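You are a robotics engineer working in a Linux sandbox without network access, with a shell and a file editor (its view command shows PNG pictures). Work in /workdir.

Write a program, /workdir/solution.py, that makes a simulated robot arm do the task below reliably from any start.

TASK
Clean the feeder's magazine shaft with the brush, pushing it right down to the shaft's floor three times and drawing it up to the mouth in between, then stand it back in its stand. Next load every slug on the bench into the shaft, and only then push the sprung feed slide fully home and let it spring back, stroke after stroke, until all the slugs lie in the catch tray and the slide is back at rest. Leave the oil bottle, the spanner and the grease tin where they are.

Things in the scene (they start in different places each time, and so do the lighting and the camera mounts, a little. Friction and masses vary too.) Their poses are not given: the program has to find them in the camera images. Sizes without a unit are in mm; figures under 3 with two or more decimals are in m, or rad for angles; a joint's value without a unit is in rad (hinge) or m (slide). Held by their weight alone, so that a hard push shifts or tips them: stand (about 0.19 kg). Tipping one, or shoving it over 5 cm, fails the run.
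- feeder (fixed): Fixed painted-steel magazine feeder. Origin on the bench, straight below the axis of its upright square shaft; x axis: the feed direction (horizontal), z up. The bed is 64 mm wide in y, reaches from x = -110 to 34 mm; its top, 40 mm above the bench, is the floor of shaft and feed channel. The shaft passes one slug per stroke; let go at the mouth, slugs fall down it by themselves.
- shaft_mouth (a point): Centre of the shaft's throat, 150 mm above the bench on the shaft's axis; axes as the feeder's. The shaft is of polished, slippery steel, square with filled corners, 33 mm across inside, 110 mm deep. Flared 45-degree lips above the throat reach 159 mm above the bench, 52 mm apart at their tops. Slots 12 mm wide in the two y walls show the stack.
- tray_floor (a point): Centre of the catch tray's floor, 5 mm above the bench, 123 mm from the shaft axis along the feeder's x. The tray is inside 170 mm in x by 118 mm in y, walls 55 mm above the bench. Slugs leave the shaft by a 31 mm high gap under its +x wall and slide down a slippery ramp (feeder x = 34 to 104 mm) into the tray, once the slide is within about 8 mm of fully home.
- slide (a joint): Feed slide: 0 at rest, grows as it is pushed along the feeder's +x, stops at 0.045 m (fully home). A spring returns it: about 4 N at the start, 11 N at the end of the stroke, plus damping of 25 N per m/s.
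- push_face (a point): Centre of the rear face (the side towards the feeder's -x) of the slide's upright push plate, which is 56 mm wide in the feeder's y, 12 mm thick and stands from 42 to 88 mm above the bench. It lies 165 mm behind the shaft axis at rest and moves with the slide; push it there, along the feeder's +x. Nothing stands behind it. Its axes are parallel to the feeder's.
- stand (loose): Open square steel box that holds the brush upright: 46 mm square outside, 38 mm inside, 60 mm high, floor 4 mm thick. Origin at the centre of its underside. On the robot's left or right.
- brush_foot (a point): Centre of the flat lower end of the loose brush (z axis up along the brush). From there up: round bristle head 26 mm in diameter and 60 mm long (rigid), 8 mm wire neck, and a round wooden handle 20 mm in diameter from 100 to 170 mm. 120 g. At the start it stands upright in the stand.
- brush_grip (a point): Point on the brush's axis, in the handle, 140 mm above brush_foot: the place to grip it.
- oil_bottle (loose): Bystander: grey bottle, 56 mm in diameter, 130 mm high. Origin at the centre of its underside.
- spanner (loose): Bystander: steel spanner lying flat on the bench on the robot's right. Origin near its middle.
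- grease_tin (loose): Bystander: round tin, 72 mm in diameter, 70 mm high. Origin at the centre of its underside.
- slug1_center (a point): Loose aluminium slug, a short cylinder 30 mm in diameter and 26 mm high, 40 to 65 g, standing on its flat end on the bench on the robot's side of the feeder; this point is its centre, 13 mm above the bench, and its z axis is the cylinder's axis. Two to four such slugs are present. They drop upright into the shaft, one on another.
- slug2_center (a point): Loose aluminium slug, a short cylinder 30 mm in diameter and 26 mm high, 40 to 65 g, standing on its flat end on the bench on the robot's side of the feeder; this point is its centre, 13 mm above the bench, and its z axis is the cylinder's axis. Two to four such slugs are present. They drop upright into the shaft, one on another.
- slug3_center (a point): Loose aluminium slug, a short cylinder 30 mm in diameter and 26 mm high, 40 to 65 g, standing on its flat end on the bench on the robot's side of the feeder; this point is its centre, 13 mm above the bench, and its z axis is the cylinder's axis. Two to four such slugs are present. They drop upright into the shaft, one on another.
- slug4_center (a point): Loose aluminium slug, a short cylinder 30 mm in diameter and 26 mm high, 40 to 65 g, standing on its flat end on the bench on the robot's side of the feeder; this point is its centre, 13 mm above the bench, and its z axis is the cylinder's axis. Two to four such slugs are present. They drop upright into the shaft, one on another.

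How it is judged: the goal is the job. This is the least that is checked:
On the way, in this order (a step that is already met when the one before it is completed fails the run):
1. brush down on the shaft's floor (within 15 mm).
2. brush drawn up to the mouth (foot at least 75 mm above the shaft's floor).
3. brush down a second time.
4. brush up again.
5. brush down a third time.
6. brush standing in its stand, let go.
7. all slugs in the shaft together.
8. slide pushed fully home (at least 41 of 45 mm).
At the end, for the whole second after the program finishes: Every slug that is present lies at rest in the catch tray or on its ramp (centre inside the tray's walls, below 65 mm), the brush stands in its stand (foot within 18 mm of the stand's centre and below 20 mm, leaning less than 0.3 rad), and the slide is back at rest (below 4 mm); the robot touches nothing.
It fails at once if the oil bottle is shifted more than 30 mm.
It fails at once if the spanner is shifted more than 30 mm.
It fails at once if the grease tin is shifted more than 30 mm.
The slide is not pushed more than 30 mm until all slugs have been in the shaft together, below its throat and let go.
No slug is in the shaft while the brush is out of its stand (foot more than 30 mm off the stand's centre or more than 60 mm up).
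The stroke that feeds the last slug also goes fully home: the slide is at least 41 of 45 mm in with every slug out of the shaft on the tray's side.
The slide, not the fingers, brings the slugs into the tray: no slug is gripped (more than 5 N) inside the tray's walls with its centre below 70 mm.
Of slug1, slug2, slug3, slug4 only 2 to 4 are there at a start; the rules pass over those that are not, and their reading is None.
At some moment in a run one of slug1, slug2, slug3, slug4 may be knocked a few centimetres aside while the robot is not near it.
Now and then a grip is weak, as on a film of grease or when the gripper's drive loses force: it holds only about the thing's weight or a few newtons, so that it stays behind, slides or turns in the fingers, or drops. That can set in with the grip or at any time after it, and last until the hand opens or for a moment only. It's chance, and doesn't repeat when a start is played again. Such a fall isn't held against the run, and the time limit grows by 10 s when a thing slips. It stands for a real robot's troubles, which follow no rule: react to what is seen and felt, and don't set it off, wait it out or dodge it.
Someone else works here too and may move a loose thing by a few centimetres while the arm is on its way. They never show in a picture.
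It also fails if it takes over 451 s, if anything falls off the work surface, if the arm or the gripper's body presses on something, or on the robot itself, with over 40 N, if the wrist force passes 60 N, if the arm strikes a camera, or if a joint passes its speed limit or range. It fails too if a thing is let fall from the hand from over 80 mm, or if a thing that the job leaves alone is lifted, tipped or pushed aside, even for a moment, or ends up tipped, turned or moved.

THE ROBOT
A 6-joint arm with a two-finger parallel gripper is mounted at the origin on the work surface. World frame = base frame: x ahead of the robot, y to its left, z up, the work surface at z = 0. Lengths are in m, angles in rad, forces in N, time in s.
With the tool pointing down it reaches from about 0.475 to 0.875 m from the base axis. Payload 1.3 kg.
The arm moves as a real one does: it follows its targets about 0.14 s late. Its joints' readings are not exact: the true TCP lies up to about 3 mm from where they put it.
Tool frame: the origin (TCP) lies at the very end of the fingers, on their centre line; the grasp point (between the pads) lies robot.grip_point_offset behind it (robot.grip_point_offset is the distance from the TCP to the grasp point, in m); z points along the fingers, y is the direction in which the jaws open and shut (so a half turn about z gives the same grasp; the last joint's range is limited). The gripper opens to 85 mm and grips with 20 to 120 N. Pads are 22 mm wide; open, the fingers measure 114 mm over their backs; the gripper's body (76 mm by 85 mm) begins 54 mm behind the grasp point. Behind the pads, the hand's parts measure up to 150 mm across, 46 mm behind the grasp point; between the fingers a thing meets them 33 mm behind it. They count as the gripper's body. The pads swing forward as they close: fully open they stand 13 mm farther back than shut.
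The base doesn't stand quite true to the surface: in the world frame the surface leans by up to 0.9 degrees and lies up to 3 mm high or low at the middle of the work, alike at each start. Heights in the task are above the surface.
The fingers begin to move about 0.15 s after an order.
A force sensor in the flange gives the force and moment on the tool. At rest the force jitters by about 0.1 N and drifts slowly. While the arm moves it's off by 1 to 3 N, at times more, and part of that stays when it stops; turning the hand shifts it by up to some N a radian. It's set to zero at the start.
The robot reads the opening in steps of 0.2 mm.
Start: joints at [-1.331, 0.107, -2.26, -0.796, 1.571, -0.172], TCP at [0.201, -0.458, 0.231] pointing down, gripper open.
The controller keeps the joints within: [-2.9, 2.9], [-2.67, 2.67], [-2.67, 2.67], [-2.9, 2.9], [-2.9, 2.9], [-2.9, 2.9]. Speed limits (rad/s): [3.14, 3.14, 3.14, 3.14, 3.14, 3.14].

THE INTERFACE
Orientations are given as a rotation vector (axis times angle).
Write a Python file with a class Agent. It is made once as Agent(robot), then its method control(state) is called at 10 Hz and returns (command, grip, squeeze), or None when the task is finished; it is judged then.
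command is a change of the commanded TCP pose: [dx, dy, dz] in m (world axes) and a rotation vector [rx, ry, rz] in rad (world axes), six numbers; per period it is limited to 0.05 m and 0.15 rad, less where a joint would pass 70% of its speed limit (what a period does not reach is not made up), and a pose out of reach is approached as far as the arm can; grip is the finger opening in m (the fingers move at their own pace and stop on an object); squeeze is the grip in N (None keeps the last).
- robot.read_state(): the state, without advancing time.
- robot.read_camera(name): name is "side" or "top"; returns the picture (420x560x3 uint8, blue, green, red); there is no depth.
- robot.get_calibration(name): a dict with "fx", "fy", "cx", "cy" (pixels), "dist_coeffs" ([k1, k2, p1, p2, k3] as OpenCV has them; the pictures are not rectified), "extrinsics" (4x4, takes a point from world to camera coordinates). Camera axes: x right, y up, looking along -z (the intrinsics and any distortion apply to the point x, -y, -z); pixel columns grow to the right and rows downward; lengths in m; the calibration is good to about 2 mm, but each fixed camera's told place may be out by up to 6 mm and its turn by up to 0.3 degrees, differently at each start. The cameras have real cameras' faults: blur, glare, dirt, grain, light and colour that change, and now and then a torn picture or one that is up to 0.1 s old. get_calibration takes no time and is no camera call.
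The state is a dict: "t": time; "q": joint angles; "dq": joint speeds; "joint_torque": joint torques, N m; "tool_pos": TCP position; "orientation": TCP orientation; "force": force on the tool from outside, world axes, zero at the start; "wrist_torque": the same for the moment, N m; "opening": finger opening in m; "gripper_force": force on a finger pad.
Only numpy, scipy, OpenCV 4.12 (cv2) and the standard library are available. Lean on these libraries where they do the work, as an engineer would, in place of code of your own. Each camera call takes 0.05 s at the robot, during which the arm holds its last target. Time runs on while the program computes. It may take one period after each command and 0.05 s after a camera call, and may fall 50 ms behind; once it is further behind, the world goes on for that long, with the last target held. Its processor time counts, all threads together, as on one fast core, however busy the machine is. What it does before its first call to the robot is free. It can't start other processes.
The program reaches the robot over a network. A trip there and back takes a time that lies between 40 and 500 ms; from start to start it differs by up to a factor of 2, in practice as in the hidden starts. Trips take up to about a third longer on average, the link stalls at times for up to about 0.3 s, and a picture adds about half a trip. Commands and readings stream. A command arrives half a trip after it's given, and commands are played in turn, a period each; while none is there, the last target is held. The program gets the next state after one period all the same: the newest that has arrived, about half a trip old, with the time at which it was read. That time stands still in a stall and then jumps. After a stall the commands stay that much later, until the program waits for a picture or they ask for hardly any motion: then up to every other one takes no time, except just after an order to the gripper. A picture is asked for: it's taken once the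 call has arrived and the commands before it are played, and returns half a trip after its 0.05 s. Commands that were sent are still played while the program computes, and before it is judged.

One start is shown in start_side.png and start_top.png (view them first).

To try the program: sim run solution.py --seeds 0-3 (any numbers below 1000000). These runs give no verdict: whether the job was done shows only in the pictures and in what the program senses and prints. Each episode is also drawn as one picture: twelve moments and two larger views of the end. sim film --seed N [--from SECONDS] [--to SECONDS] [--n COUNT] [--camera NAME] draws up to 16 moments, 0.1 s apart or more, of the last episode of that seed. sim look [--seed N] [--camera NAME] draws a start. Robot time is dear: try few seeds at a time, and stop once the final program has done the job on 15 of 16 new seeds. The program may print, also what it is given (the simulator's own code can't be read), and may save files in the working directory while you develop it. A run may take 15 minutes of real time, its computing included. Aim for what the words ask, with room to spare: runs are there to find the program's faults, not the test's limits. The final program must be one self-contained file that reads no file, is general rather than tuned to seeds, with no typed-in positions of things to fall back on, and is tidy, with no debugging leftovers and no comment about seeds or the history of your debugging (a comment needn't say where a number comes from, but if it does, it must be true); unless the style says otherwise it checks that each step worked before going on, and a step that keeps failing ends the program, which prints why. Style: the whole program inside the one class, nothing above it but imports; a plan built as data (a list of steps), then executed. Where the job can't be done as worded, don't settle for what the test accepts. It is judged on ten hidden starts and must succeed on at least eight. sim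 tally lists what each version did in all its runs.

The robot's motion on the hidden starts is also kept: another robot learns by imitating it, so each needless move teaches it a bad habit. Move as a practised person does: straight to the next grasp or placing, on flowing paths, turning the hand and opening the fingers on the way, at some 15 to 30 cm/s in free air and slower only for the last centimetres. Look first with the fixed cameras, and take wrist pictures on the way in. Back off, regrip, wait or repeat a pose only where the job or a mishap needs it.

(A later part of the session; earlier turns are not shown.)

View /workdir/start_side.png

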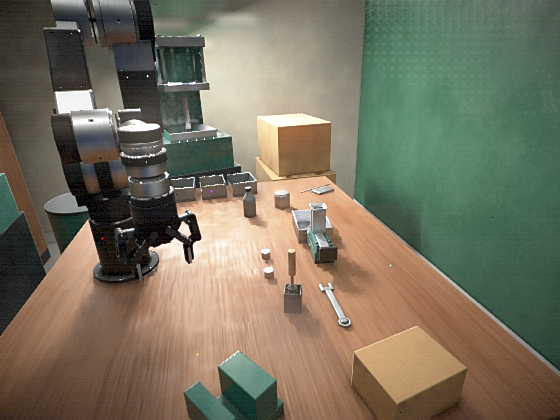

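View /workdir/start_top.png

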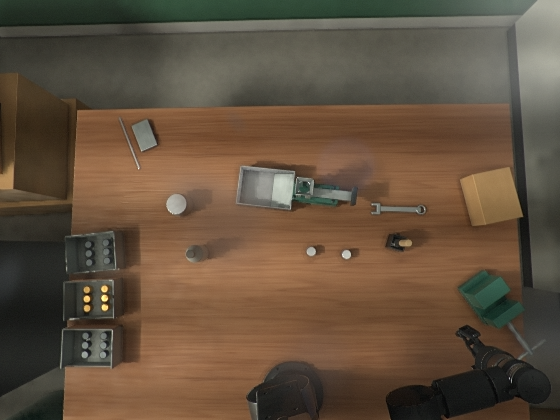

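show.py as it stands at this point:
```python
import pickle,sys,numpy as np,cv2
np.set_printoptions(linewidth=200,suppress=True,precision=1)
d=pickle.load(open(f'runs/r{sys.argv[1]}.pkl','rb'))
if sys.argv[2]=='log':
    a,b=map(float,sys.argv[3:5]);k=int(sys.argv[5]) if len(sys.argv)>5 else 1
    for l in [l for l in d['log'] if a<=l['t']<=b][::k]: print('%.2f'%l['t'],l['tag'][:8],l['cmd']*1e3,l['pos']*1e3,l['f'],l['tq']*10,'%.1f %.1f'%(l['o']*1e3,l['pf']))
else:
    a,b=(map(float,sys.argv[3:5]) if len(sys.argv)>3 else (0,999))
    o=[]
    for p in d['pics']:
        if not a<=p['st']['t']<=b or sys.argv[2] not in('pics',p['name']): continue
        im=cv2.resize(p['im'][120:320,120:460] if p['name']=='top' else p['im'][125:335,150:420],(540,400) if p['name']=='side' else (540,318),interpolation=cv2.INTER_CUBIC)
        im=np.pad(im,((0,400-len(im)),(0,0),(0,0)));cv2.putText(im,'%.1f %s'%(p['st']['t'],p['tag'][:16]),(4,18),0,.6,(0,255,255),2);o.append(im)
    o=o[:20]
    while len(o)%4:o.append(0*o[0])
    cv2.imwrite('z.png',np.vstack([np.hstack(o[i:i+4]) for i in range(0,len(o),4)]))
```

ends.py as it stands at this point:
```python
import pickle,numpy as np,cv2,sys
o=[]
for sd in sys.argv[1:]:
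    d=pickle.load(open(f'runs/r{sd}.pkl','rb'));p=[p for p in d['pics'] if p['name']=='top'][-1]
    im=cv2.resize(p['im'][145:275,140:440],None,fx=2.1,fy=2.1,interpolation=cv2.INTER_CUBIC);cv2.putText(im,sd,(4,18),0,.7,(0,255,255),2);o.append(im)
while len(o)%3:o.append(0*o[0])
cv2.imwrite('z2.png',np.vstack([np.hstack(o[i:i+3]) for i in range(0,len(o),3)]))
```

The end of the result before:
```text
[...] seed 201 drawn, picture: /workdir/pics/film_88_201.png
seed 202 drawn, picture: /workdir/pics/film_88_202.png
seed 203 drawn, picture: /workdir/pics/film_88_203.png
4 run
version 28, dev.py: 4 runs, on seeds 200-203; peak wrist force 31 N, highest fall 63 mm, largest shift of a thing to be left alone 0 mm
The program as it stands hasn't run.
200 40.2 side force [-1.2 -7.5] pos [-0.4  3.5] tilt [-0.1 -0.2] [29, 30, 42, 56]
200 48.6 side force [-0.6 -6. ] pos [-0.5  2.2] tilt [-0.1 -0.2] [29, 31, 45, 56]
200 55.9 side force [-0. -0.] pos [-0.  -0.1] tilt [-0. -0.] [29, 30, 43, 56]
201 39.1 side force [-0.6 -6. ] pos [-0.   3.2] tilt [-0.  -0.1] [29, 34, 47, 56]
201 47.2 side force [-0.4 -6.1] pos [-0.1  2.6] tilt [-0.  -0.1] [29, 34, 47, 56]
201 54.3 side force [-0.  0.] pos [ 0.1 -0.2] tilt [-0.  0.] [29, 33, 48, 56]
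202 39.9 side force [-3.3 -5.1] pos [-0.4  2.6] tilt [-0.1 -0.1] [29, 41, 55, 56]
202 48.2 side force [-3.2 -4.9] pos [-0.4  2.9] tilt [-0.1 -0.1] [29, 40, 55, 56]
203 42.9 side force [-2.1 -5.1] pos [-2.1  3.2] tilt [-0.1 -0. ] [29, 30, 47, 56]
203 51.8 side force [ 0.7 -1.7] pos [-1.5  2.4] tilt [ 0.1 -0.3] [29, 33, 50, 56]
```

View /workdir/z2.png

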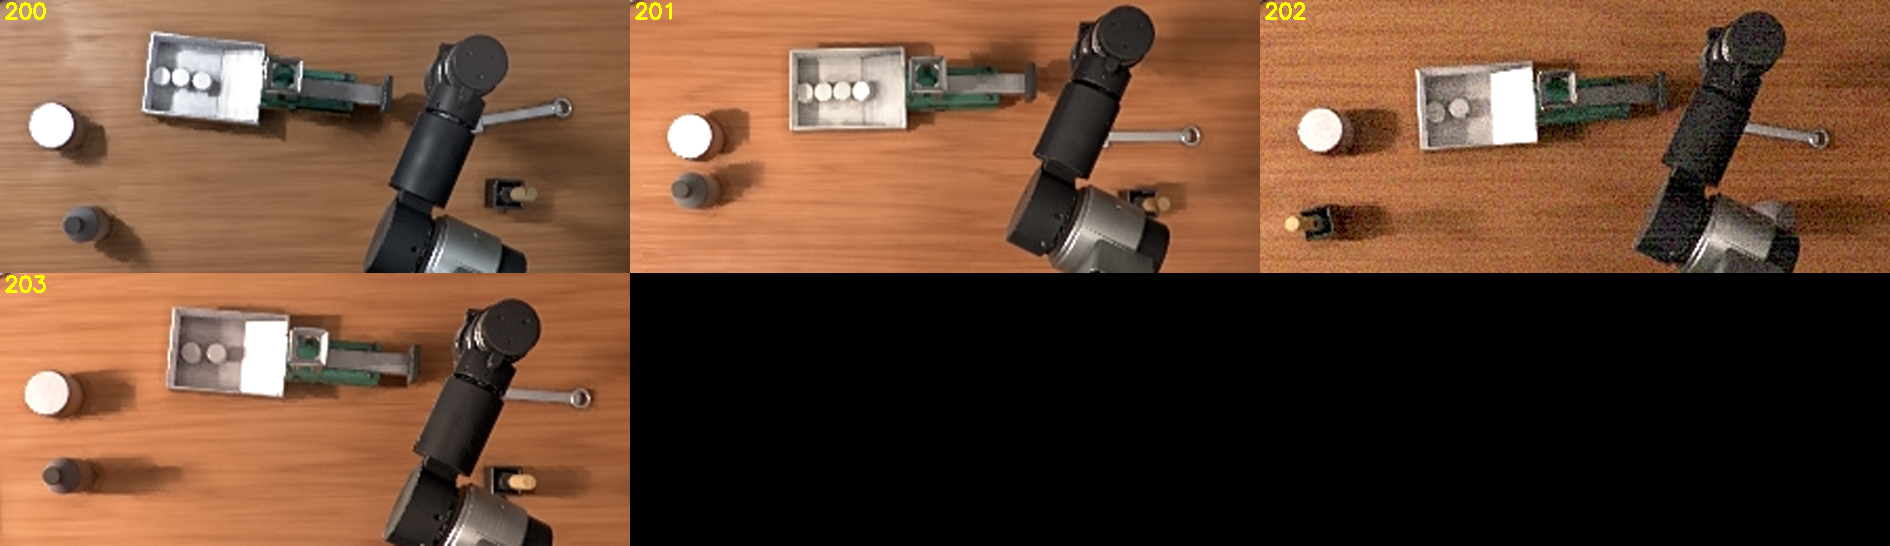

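```bash
cd /workdir && python3 show.py 203 log 32.5 43 2; cat > ends.py <<'E'
import pickle,numpy as np,cv2,sys
o=[]
for sd in sys.argv[1:]:
    d=pickle.load(open(f'runs/r{sd}.pkl','rb'));P=[p for p in d['pics'] if p['name']=='top']
    for p in(P[0],P[-1]):
        im=cv2.resize(p['im'][145:300,150:420],None,fx=1.75,fy=1.75,interpolation=cv2.INTER_CUBIC);cv2.putText(im,sd,(4,18),0,.7,(0,255,255),2);o.append(im)
while len(o)%4:o.append(0*o[0])
cv2.imwrite('z2.png',np.vstack([np.hstack(o[i:i+4]) for i in range(0,len(o),4)]))
E
python3 ends.py 200 201 202 203
```

View /workdir/z2.png

```text
32.52 load a s [434.5 -99.3  50.1] [ 439.  -146.3   60. ] [ 2.3 -1.1  0.4] [ 0.5  0.8 -0.6] 56.1 0.0
32.72 load a s [430.1 -51.9  40.1] [ 439.1 -146.1   59.9] [ 2.8 -1.7  0.4] [ 0.4  0.8 -0.5] 56.1 0.0
32.91 load a s [427.7 -25.7  31.4] [ 438.5 -136.4   58.1] [ 2.4 -2.8 -0.1] [ 0.2  0.7 -0.6] 56.1 0.0
33.12 load a s [427.5 -23.3  15. ] [ 435.3 -102.3   50.6] [ 3.6 -2.2 -0.1] [ 0.2  0.8 -0.6] 56.1 0.0
33.32 load a s [427.5 -23.3  12. ] [430.9 -56.5  40.5] [ 2.1 -0.3 -0.2] [ 1.2  0.7 -0.6] 56.1 0.0
33.52 load a s [427.5 -23.3  12. ] [428.6 -27.4  31.3] [ 3.4 -0.2  0.9] [ 1.2  0.6 -0.7] 56.1 0.0
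33.72 load a s [427.5 -23.3  12. ] [426.4 -22.6  15.8] [ 1.9 -1.5 -1.3] [ 0.9  0.5 -0.5] 56.1 0.0
33.91 load a s [427.5 -23.3  12. ] [427.  -22.7  11.5] [ 2.2 -1.7 -0.4] [ 0.7  0.6 -0.5] 50.1 0.0
34.12 load a s [427.5 -23.3  15.3] [427.7 -23.1  12.1] [ 3.  -1.5  1.5] [ 0.8 -0.2 -0.5] 28.9 21.2
34.32 load a s [431.6 -23.1  41.1] [427.7 -23.2  12.1] [ 2.2 -0.9  1.1] [ 1.4  0.8 -0.6] 28.9 21.2
34.52 load a s [463.3 -21.2  78.7] [427.8 -23.3  12.1] [ 1.9 -0.8  2.3] [ 1.4  1.9 -0.5] 28.9 21.3
34.73 load a s [506.7 -18.7 111.2] [427.  -23.3  14.4] [ 2.7 -1.2 -2.3] [ 0.6  0.8 -0.6] 28.9 21.0
34.92 load a s [550.2 -16.1 143.7] [430.9 -23.4  37.7] [ 1.9 -0.7 -1.6] [ 0.4  1.1 -0.6] 28.9 21.0
35.12 load a s [593.6 -13.6 176.1] [458.3 -22.   73.1] [ 1.9 -2.  -1.9] [ 0.4  0.9 -0.5] 28.9 21.0
35.32 load a s [631.7 -11.3 204.6] [499.9 -19.5 105.9] [ 3.  -1.8 -0.7] [ 0.5  0.7 -0.5] 28.9 21.0
35.52 load a s [651.5 -10.2 212.6] [540.9 -16.9 136.1] [ 1.1 -2.1 -2.4] [ 0.3  0.8 -0.5] 28.9 21.0
35.71 load a s [654.3 -10.  186.5] [582.  -14.5 166.4] [-0.3 -2.4 -0. ] [ 0.5  0.7 -0.4] 28.9 21.0
35.92 load a s [654.3 -10.  167.6] [623.3 -12.3 197.9] [ 2.4 -0.5  0.3] [ 0.5  0.1 -0.4] 28.9 21.0
36.12 load a s [654.3 -10.  161.6] [646.7 -10.9 209.5] [ 2.2 -1.5  0.7] [ 0.7  0.1 -0.4] 28.9 21.0
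36.30 load a s [654.3 -10.  159.5] [652.2 -10.3 191. ] [ 2.4 -0.1  0.8] [ 0.7  0.1 -0.6] 28.9 21.0
36.52 load a s [654.3 -10.  159.5] [652.  -10.2 166.3] [ 2.6 -0.7 -1.5] [ 0.5  0.7 -0.6] 28.9 21.0
36.72 load a s [654.3 -10.  159.5] [654.4 -10.4 162.9] [ 2.2 -2.1  1.6] [-1.9  1.5 -0.5] 28.9 21.2
36.92 load a s [654.3 -10.  161.8] [655.5 -11.  161.9] [-2.2 -3.6  9.2] [-4.2  9.9 -0.3] 28.9 21.8
37.12 load a s [652.3 -10.1 163.6] [655.6 -11.  161.9] [-2.  -3.5  8.9] [-4.4  9.8 -0.5] 28.9 21.8
37.33 load a s [652.3 -10.1 159.5] [655.6 -11.  161.9] [-2.1 -3.6  9. ] [-4.2  9.7 -0.5] 28.9 21.8
37.52 load a s [651.8 -10.1 165.4] [655.2 -11.  161.9] [ 2.2 -3.8  3.9] [-5.   0.8 -0.7] 28.9 21.4
37.73 load a s [650.3 -10.3 161.1] [653.   -9.7 163.6] [ 2.5 -2.3  1.3] [-1.9  0.6 -0.6] 28.9 21.2
37.92 load a s [650.3 -10.3 161.8] [653.1 -10.6 161.9] [ 1.8 -4.3  5.8] [-5.8  2.5 -0.4] 28.9 21.6
38.10 load a s [651.8  -9.  163.6] [651.8 -10.6 162.2] [ 3.6 -5.5  0.3] [-8.8 -1.1 -0.6] 28.9 21.0
38.32 load a s [651.8  -9.  159.5] [650.9  -9.7 163.1] [ 3.3 -3.2  3.7] [-4.3  0.4 -0.5] 28.9 21.4
38.52 load a s [652.2  -9.  165.4] [651.3 -10.3 162.2] [ 5.4 -4.8  4.4] [-6.8 -4.8 -0.5] 28.9 21.5
38.72 load a s [653.8  -8.8 161.1] [650.7  -9.6 163.3] [ 2.9 -3.7  3.2] [-4.3  0.5 -0.4] 28.9 21.4
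38.92 load a s [653.8  -8.8 161.8] [652.3 -10.4 161.7] [ 1.2 -6.4 10.4] [-9.5  3.7 -0.4] 28.9 22.0
39.12 load a s [654.1 -10.8 163.6] [651.5 -10.2 162.4] [ 3.  -5.7  3.2] [-8.8  0.1 -0.2] 28.9 21.3
39.32 load a s [654.1 -10.8 159.5] [653.5 -10.  162.4] [-0.2 -7.2  7.7] [-11.2   5.1  -0.3] 28.9 21.7
39.52 load a s [653.6 -10.9 165.4] [654.2 -10.5 161.6] [ 0.8 -7.9  7.5] [-13.5   4.   -0.3] 28.9 21.7
39.73 load a s [652.2 -11.4 161.1] [653.1 -10.5 162.1] [ 2.  -6.   2.3] [-10.1   1.6  -0.3] 28.9 21.3
39.92 load a s [652.2 -11.4 162.4] [653.5 -10.9 159.9] [ 2.7 -8.  -0.1] [-12.7  -0.   -0.5] 28.9 21.1
40.12 load a s [652.2 -11.4 176.6] [652.4 -11.  160.6] [ 3.5 -7.1 -1.8] [-10.9  -0.2  -0.5] 28.9 21.0
40.30 load a s [652.2 -11.4 179.8] [652.4 -10.7 162. ] [ 2.3 -4.3  2.9] [-5.4  1.6 -0.6] 28.9 21.3
40.39 load a s [652.2 -11.4 167.3] [652.8 -10.8 161.7] [ 1.1 -3.7  7.2] [-4.2  5.1 -0.3] 28.9 21.7
40.72 load a s [652.2 -11.4 161.5] [650.6  -9.6 171. ] [ 2.8 -0.9 -1.2] [ 0.6  1.2 -0.6] 28.9 21.0
40.92 load a s [652.2 -11.4 159.5] [651.4 -10.7 177.4] [ 2.3 -1.6 -0.8] [ 0.1  0.9 -0.5] 28.9 21.0
41.12 load a s [652.2 -11.4 159.5] [653.2 -11.  176.7] [ 2.7 -0.8  0.4] [ 0.4  0.2 -0.5] 28.9 21.0
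41.15 load a s [652.2 -11.4 159.5] [653.4 -11.1 175. ] [ 2.8 -1.1  0.5] [ 0.4  0.5 -0.5] 28.9 21.0
41.52 load a s [652.2 -11.4 159.5] [652.2 -11.4 160. ] [ 2.9 -2.   0. ] [-0.2 -0.  -0.6] 28.9 21.0
41.72 load a s [651.8 -11.4 159.5] [652.2 -11.4 159.5] [ 2.7 -1.2 -0.2] [ 0.6  0.6 -0.5] 28.9 21.0
41.92 load a s [651.5 -11.3 159.5] [652.2 -11.4 159.4] [ 2.5 -1.1 -0.3] [ 0.3  0.3 -0.6] 28.9 21.0
42.12 load a s [651.  -11.3 159.5] [652.1 -11.4 159.4] [ 2.7 -1.3 -0.1] [ 0.3  0.2 -0.5] 28.9 21.0
42.32 load a s [650.3 -11.2 159.5] [651.9 -11.5 159.2] [ 3.2 -2.   0.1] [-0.8 -0.7 -0.6] 28.9 21.0
42.51 load a s [650.3 -11.2 159.5] [651.6 -11.6 159. ] [ 4.2 -2.   0. ] [-2.1 -2.2 -0.7] 28.9 21.1
42.73 load a s [650.3 -11.2 163. ] [651.2 -11.7 158.8] [ 6.  -2.6 -0.7] [-3.4 -5.9 -0.6] 28.9 21.0
42.92 load a s [645.1  -8.  184.7] [650.7 -11.8 159.3] [ 8.  -3.3 -1.7] [ -5.2 -10.2  -0.4] 28.9 21.0
```

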